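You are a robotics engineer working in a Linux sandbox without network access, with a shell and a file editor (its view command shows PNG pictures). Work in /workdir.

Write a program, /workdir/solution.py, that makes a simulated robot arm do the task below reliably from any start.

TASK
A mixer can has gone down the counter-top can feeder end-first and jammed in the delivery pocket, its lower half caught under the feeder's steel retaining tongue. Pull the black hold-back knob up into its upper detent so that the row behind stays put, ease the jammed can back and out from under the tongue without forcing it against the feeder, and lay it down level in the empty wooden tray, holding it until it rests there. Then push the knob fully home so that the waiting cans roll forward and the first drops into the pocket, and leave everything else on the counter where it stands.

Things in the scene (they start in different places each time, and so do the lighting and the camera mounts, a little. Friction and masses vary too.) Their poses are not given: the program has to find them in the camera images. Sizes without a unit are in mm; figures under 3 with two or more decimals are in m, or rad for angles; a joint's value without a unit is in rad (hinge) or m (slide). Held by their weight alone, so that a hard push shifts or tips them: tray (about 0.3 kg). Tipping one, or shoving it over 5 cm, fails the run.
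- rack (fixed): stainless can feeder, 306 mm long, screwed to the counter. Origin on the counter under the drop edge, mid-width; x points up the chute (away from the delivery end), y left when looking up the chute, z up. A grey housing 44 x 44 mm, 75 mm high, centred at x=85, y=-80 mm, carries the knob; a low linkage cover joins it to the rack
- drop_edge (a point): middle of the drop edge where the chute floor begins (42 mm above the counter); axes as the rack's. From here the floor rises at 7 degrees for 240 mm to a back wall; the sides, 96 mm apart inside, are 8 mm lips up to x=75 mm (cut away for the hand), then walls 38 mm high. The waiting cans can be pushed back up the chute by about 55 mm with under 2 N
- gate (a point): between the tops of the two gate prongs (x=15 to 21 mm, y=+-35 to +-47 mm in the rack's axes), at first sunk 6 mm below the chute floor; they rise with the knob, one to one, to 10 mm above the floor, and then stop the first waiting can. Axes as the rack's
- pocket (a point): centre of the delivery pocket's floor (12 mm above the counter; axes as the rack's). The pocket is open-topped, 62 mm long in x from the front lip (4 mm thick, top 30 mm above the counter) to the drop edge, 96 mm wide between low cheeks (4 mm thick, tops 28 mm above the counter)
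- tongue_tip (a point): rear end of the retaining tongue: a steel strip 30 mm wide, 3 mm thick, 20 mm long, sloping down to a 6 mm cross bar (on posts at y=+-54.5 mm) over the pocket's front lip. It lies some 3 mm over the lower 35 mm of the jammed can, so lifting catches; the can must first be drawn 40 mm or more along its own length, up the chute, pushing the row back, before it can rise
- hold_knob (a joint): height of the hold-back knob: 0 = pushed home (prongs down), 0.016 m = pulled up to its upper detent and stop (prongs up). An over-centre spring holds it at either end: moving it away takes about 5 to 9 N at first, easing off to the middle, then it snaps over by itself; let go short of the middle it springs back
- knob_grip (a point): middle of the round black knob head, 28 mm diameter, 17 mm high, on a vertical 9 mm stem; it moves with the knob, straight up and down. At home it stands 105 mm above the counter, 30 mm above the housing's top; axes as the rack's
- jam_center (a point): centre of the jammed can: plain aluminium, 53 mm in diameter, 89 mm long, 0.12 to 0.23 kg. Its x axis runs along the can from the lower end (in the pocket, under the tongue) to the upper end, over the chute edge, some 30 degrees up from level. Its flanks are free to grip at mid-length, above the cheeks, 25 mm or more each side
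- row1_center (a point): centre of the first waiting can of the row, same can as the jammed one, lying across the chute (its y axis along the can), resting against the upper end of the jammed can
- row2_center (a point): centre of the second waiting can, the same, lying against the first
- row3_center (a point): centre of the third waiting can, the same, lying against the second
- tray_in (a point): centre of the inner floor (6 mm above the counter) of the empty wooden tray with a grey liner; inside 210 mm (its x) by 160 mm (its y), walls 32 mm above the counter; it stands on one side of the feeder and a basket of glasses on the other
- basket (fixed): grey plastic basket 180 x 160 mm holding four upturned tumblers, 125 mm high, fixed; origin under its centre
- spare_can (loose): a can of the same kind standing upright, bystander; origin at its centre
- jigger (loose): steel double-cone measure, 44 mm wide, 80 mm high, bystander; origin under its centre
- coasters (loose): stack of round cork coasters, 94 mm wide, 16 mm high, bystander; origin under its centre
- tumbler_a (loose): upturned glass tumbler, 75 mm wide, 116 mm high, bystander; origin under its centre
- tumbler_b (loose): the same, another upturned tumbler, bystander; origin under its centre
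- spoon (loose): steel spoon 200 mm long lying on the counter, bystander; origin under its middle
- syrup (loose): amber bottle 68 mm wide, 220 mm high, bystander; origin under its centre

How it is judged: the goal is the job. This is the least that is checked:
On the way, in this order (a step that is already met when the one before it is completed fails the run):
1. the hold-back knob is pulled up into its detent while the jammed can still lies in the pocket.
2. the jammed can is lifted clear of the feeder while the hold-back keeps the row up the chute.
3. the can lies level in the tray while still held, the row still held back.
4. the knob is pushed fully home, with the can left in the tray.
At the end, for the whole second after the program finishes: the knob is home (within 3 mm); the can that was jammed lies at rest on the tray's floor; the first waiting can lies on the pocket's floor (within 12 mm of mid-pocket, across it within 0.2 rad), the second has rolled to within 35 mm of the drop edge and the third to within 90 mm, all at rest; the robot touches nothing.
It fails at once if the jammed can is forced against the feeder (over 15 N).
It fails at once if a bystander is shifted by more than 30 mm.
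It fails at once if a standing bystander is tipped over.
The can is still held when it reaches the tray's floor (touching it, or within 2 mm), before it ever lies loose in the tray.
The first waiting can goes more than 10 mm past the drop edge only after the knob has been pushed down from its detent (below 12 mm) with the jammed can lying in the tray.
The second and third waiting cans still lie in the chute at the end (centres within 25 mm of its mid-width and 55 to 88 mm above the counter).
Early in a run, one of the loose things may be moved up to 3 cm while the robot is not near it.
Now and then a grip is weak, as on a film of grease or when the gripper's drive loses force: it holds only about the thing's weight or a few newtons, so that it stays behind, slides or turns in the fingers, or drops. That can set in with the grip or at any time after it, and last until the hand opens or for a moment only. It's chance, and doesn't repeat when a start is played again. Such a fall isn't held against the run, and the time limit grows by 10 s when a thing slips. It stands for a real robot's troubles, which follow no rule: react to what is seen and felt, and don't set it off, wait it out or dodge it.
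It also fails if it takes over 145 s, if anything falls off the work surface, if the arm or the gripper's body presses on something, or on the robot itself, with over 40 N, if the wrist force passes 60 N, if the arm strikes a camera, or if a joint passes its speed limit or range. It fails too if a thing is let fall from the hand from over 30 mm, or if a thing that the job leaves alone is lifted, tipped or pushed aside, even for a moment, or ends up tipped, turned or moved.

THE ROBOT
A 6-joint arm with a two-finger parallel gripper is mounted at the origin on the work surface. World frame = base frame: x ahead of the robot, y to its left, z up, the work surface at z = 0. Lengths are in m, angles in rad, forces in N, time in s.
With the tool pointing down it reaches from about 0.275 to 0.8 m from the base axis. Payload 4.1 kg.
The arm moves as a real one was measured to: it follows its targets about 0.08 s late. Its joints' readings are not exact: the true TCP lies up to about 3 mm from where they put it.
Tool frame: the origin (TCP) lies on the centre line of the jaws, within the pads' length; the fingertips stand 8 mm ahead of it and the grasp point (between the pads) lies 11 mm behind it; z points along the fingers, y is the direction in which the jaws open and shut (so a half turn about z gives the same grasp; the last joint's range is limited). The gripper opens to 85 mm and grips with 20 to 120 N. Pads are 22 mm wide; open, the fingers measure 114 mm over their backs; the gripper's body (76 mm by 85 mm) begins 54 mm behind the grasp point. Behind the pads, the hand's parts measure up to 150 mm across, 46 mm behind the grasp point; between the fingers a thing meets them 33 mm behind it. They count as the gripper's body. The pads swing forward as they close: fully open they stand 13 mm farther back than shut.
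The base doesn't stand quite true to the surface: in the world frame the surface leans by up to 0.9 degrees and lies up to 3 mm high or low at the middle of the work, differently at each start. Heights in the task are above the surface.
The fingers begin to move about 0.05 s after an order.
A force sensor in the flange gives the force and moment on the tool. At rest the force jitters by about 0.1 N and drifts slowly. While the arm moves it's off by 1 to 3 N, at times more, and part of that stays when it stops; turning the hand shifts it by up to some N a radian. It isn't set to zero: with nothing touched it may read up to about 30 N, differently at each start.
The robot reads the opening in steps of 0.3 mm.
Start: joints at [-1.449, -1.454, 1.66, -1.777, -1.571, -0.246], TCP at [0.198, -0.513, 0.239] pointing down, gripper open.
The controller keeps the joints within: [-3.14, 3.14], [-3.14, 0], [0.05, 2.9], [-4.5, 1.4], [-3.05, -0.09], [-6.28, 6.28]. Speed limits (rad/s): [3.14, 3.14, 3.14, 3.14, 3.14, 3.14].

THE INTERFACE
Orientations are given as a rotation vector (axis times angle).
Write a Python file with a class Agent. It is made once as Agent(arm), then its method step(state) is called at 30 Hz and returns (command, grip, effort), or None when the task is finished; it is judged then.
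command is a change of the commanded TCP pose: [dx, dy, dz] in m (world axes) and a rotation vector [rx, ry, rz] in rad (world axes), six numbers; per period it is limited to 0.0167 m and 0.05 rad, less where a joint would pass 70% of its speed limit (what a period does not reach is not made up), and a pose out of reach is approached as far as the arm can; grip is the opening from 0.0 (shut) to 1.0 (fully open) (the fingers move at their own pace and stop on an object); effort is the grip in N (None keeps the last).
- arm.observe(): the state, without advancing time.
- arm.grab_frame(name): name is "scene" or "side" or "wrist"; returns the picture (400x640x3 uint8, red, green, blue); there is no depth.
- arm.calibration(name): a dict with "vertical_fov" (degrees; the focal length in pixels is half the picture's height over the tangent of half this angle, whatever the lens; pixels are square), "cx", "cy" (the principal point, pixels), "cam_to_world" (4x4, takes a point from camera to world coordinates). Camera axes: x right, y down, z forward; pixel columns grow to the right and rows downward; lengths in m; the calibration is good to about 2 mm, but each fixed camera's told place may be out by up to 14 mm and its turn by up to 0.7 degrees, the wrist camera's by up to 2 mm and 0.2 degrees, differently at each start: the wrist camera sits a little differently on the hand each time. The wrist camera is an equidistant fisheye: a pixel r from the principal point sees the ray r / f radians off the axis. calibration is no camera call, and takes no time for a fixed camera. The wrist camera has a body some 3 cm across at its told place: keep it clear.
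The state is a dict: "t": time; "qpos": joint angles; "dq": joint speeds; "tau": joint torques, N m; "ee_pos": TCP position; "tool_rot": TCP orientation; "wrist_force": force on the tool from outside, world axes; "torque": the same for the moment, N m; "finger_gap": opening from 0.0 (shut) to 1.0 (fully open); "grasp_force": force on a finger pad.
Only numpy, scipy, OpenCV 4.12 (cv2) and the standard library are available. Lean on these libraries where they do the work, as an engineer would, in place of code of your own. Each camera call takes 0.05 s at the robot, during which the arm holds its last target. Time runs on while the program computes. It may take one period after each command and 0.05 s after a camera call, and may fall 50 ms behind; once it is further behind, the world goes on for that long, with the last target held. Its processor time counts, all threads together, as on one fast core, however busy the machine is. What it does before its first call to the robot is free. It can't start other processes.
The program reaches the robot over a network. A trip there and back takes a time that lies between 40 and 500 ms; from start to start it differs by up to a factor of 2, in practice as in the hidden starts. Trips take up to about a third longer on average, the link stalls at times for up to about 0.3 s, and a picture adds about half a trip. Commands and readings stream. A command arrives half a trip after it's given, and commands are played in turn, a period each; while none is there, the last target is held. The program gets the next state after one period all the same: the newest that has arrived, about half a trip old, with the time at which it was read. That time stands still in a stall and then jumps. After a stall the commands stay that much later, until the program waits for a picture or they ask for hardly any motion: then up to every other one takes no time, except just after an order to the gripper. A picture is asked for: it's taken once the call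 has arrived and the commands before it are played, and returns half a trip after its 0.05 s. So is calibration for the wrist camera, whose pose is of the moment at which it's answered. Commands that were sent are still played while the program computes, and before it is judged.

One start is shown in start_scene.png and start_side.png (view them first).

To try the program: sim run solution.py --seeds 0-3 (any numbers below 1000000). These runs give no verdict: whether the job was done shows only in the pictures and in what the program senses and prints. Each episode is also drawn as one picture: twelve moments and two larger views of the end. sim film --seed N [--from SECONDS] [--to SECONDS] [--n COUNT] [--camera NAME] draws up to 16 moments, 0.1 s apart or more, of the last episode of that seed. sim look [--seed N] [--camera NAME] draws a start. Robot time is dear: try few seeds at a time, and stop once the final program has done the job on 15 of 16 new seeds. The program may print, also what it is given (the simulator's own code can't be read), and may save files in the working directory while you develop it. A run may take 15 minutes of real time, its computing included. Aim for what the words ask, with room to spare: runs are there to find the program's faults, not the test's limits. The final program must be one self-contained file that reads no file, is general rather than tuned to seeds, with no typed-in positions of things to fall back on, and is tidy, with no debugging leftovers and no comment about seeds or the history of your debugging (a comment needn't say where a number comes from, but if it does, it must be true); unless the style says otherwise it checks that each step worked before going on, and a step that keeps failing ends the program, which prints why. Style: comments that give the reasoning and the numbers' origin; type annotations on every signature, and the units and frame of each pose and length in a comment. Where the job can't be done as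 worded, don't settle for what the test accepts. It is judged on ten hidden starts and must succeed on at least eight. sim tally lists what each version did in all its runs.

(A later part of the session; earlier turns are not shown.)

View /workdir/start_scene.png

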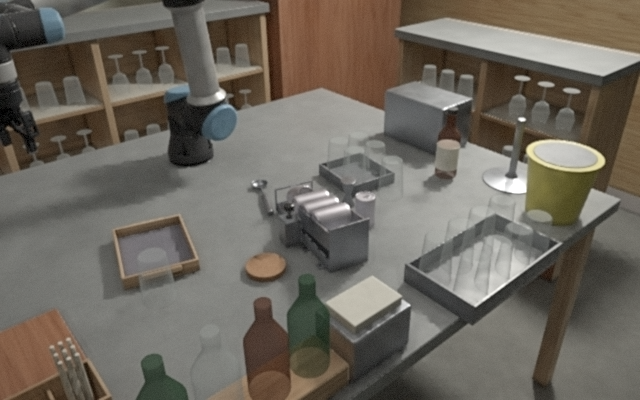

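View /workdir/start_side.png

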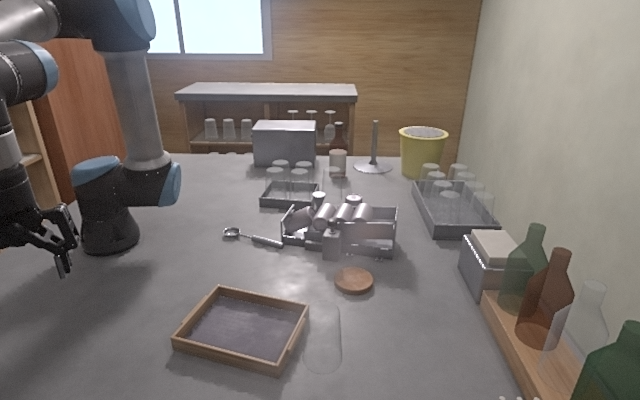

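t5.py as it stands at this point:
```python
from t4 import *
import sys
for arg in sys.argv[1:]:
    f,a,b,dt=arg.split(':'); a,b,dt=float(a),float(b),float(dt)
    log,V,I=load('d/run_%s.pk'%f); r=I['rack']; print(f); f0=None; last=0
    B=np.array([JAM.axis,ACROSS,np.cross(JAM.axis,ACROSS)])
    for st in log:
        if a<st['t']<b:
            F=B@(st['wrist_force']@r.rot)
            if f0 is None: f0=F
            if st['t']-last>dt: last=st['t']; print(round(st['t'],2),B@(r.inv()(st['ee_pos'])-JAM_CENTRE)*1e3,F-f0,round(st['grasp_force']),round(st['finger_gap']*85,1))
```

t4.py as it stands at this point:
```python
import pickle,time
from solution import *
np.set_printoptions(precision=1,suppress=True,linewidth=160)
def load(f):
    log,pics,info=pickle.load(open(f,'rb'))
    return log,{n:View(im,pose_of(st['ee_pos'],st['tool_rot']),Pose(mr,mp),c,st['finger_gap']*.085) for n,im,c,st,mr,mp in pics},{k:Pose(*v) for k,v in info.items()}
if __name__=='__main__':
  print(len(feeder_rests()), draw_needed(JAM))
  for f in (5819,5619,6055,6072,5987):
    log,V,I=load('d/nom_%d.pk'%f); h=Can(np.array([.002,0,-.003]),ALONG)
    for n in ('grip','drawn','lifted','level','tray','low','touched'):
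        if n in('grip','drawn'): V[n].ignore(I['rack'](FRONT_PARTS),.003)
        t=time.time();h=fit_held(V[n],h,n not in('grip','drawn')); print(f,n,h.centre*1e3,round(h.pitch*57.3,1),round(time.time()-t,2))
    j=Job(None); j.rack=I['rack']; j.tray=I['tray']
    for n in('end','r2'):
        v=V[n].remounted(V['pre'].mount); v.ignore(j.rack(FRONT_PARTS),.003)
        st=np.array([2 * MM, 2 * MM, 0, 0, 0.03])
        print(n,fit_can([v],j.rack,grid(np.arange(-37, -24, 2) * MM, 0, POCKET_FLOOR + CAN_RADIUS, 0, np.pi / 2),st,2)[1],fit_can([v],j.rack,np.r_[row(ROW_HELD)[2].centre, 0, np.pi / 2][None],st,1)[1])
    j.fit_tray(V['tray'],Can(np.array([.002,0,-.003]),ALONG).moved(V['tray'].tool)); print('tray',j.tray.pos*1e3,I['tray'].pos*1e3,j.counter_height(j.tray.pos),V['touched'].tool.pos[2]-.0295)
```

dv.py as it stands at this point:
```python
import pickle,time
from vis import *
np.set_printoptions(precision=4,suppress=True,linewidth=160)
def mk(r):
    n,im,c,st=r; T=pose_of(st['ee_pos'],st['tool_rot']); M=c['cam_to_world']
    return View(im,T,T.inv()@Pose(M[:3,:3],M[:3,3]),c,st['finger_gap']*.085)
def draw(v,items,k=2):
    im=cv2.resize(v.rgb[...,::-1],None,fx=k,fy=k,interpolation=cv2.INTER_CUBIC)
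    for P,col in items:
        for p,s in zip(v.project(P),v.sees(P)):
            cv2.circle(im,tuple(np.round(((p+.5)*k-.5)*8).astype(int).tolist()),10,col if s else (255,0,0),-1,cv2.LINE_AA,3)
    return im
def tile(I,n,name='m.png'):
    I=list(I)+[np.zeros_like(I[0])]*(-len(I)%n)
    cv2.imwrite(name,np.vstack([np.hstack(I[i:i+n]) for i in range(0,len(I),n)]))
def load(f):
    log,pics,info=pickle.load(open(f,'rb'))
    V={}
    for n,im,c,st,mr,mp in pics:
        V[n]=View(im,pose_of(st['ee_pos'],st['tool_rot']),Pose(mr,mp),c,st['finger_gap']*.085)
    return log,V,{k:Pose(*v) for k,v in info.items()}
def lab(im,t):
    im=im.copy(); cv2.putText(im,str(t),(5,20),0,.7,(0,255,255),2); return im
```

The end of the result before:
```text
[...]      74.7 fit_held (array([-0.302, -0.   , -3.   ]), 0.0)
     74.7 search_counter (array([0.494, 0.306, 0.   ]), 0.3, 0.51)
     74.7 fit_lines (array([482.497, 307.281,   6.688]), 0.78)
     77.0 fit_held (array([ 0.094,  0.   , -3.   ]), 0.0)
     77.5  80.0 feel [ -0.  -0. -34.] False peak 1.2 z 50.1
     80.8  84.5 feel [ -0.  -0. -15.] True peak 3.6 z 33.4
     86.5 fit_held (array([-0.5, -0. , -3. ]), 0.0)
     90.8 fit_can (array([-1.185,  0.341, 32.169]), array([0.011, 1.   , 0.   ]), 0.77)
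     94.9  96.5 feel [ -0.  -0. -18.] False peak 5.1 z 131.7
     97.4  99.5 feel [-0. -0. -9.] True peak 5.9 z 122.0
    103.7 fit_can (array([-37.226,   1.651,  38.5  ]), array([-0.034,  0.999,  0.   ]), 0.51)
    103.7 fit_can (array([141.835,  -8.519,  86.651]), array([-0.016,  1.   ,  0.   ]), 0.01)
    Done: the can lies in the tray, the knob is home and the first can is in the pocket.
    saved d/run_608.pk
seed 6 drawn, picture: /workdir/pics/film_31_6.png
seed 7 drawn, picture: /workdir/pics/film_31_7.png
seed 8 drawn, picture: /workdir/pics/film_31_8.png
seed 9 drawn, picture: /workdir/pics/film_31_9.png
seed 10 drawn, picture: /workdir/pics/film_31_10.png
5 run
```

```bash
cd /workdir; python3 t5.py 588:13.5:16.6:.15 602:64.5:67:.15; python3 - <<'E'
from t4 import *
from dv import draw,tile,lab
log,V,I=load('d/run_588.pk'); k=list(V); print(k); m=V[k[-1]].mount; print((m.pos-V[k[0]].mount.pos)*1e3)
T=[draw(V[k[i]].remounted(m),[(I['rack'](RACK_LINES.mid),(0,0,255))],2)[60:660,150:1050] for i in (1,2)]
T+=[cv2.resize(V[n].rgb[...,::-1],None,fx=2,fy=2)[160:760,150:1050] for n in ('85.9','95.8')]
log,V,I=load('d/run_602.pk')
T+=[cv2.resize(V[n].rgb[...,::-1],None,fx=2,fy=2)[60:660,150:1050] for n in ('46.3','48.3')]
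tile(T,2)
E
```

View /workdir/m.png

```text
588
13.53 [119.4 -79.5 -17.9] [0. 0. 0.] 0 37.0
13.74 [119.4 -79.5 -17.9] [-0.3  0.3  0.1] 0 37.0
13.9 [119.4 -79.5 -17.9] [-0.5  0.3 -0.2] 0 36.0
14.05 [119.4 -79.5 -17.9] [-0.1  0.4 -0.2] 0 33.2
14.23 [119.3 -79.5 -17.8] [-1.1  0.   1. ] 1 32.0
14.4 [119.3 -79.4 -17.8] [-1.   0.2  1.2] 1 32.0
14.55 [119.3 -79.5 -17.8] [-3.1  0.2  4.8] 3 31.5
14.72 [118.5 -79.5 -17.4] [-11.8  -0.3  19.9] 10 28.5
14.87 [118.2 -79.4 -17.1] [-14.8  -0.8  24.3] 16 27.4
15.57 [118.2 -79.4 -17.1] [-14.7  -0.7  25.2] 29 26.9
15.72 [118.2 -79.4 -17.1] [-14.8  -0.8  25.1] 29 26.9
15.9 [118.2 -79.4 -17.1] [-14.8  -0.9  25. ] 29 26.9
16.05 [118.2 -79.5 -17.1] [-14.8  -0.9  25.3] 29 26.9
16.23 [118.2 -79.4 -16.9] [-16.1  -0.9  18.8] 29 26.9
16.41 [118.8 -79.4 -15.4] [-17.   -1.2  -0. ] 30 26.7
16.58 [120.5 -79.4 -12.4] [-18.3  -1.2   3. ] 30 26.7
602
64.81 [ 4.2  0.4 -1.4] [0. 0. 0.] 30 51.9
64.98 [ 4.2  0.4 -1.4] [ 0.3 -0.1  0.2] 30 51.9
65.16 [ 4.2  0.4 -1.4] [0.3 0.  0.3] 30 51.9
65.77 [ 4.3  0.4 -1.3] [-2.1 -1.  -5.1] 30 51.9
65.94 [ 4.3  0.4 -1.3] [-2.2 -0.9 -5. ] 30 51.9
66.1 [ 4.3  0.4 -1.3] [-2.4 -1.2 -4.9] 30 51.9
66.3 [ 4.3  0.4 -1.3] [-2.2 -0.8 -4.7] 30 51.9
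66.47 [ 4.4  0.5 -1.1] [-8.9 -0.4 -9.4] 31 51.9
66.62 [5.9 0.6 0.1] [-10.9   0.6 -11.9] 31 51.9
66.78 [7.8 0.4 1.6] [-10.8   0.5 -11.4] 31 51.9
['4.2', '7.2', '10.6', '21.2', '34.1', '43.8', '47.7', '55.5', '57.6', '73.5', '77.4', '83.5', '85.9', '95.8', '99.8', '111.2']
[-1.2424  0.6936  0.4972]
```

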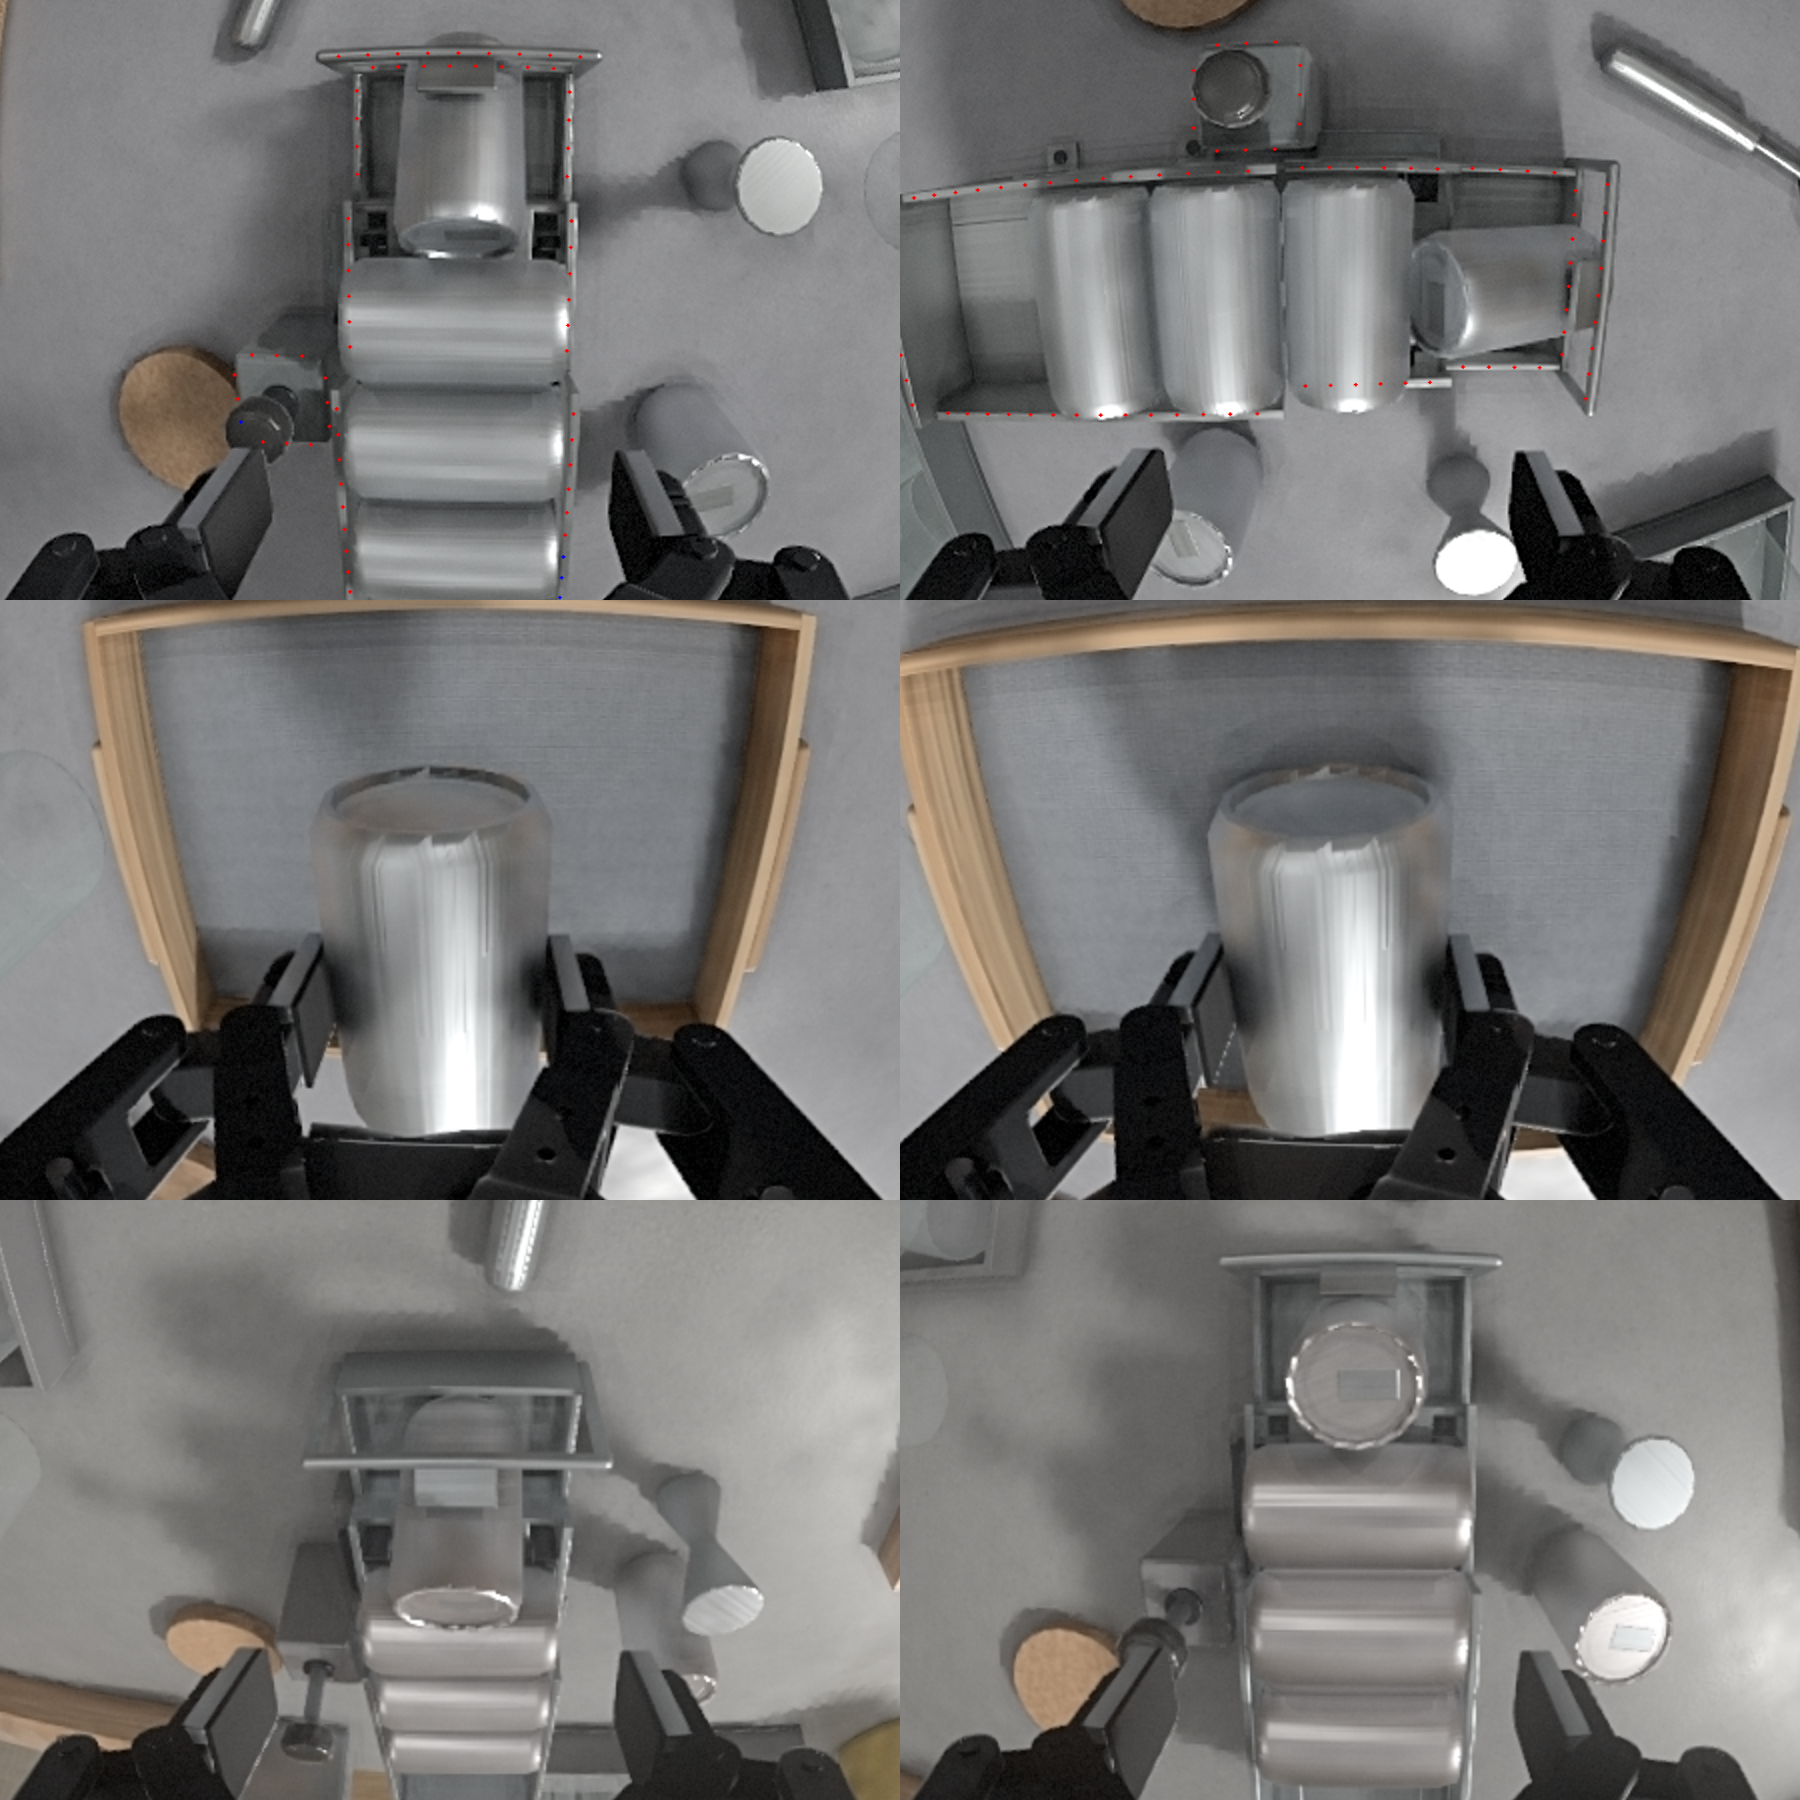

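```bash
cd /workdir; cat > t8.py <<'E'
from t4 import *
import glob,solution
for fn in ['d/run_588.pk','d/run_581.pk','d/run_608.pk','d/run_569.pk','d/run_602.pk']:
    log,V,I=load(fn); vs=list(V.values())[:3]; told=vs[0].mount
    g,_=search_counter(vs[0],vs[0].grey,RACK_LINES,I['rack'].yaw+np.radians(np.arange(-2.5,3,2.5)),I['rack'].pos[:2]-.03,I['rack'].pos[:2]+.03)
    print(fn)
    for dx in (-4,-2,0,2,4):
        t=time.time(); r,m,a=fit_lines([v.remounted(told) for v in vs],[v.grey for v in vs],RACK_LINES,g.shifted(g.rot[:,0]*dx*MM),feeder_hides,True)
        off=grid(np.arange(-5,5.1,.5)*MM,np.arange(-5,5.1,.5)*MM,0)
        e=drum_evidence([vs[2].remounted(m)],KNOB_SHAPE,r(KNOB+off),np.tile(UP,(len(off),1)))
        print('  ',dx,(I['rack'].inv()(r(KNOB))-KNOB)*1e3,(m.pos-told.pos)*1e3,round(a,3),'knob off',off[e.argmax()]*1e3,round(e.max(),2),round(time.time()-t,2))
E
python3 t8.py
```

```text
d/run_588.pk
   -4 [-1.9 -1.1  1.8] [-0.1 -1.2  0.3] 0.656 knob off [0.5 0.5 0. ] 0.48 0.37
   -2 [ 0.6  0.3 -0.8] [-1.5  0.9  0.2] 0.608 knob off [-3.  0.  0.] 0.46 0.39
   0 [ 1.   0.7 -1.4] [-1.9  1.4  0.1] 0.614 knob off [-3.5  0.   0. ] 0.46 0.36
   2 [ 0.9  0.6 -1.3] [-1.8  1.2  0.1] 0.603 knob off [-3.5  0.   0. ] 0.46 0.4
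   4 [ 0.6  0.3 -0.8] [-1.5  0.9  0.2] 0.608 knob off [-3.  0.  0.] 0.46 0.43
d/run_581.pk
   -4 [-0.6 -0.2  1.3] [-0.2 -2.   0.4] 0.774 knob off [3.5 0.  0. ] 0.55 0.32
   -2 [-0.5 -0.2  1.3] [-0.2 -2.   0.4] 0.774 knob off [3.5 0.  0. ] 0.55 0.33
   0 [-0.5 -0.1  1.2] [-0.3 -2.   0.4] 0.758 knob off [3.5 0.  0. ] 0.55 0.39
   2 [-0.6 -0.2  1.3] [-0.2 -1.9  0.4] 0.771 knob off [3.5 0.  0. ] 0.55 0.37
   4 [ 1.   0.6 -0.1] [-1.  -0.6  0.4] 0.67 knob off [1.5 0.  0. ] 0.55 0.41
d/run_608.pk
   -4 [-0.1  0.1  0.3] [1.2 0.2 0.1] 0.639 knob off [0. 1. 0.] 0.5 0.41
   -2 [-0.2  0.1  0.3] [1.1 0.2 0.1] 0.641 knob off [0. 1. 0.] 0.5 0.37
   0 [-0.1  0.2  0.2] [1.1 0.2 0.1] 0.641 knob off [0. 1. 0.] 0.5 0.42
   2 [-0.2  0.2  0.2] [1.1 0.2 0.1] 0.635 knob off [0. 1. 0.] 0.5 0.56
   4 [-0.   0.2  0. ] [1.1 0.3 0.1] 0.639 knob off [-0.5  1.   0. ] 0.5 0.58
d/run_569.pk
   -4 [-0.2 -0.   0.9] [ 0.4 -0.7  0.2] 0.74 knob off [0.5 1.  0. ] 0.53 0.45
   -2 [-0.3 -0.1  0.9] [ 0.4 -0.8  0.2] 0.746 knob off [0.5 1.  0. ] 0.53 0.43
   0 [-0.3 -0.   0.9] [ 0.4 -0.8  0.2] 0.74 knob off [0.5 1.  0. ] 0.53 0.44
   2 [-0.4 -0.1  0.8] [ 0.5 -0.7  0.1] 0.747 knob off [0.5 1.  0. ] 0.53 0.4
   4 [-0.3 -0.   0.9] [ 0.4 -0.6  0.2] 0.734 knob off [0.5 1.  0. ] 0.53 0.38
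d/run_602.pk
   -4 [-0.2 -0.   1.2] [-0.4 -2.1  0.2] 0.884 knob off [0.5 0.  0. ] 0.44 0.33
   -2 [-0.2 -0.   1.2] [-0.4 -2.   0.2] 0.88 knob off [0.5 0.  0. ] 0.44 0.31
   0 [-0.2 -0.   1.2] [-0.4 -2.1  0.2] 0.874 knob off [0.5 0.  0. ] 0.44 0.31
   2 [-0.3 -0.   1.2] [-0.4 -2.   0.2] 0.878 knob off [0.5 0.  0. ] 0.44 0.36
   4 [-0.3 -0.   1.3] [-0.4 -2.   0.2] 0.878 knob off [0.5 0.  0. ] 0.44 0.33
```

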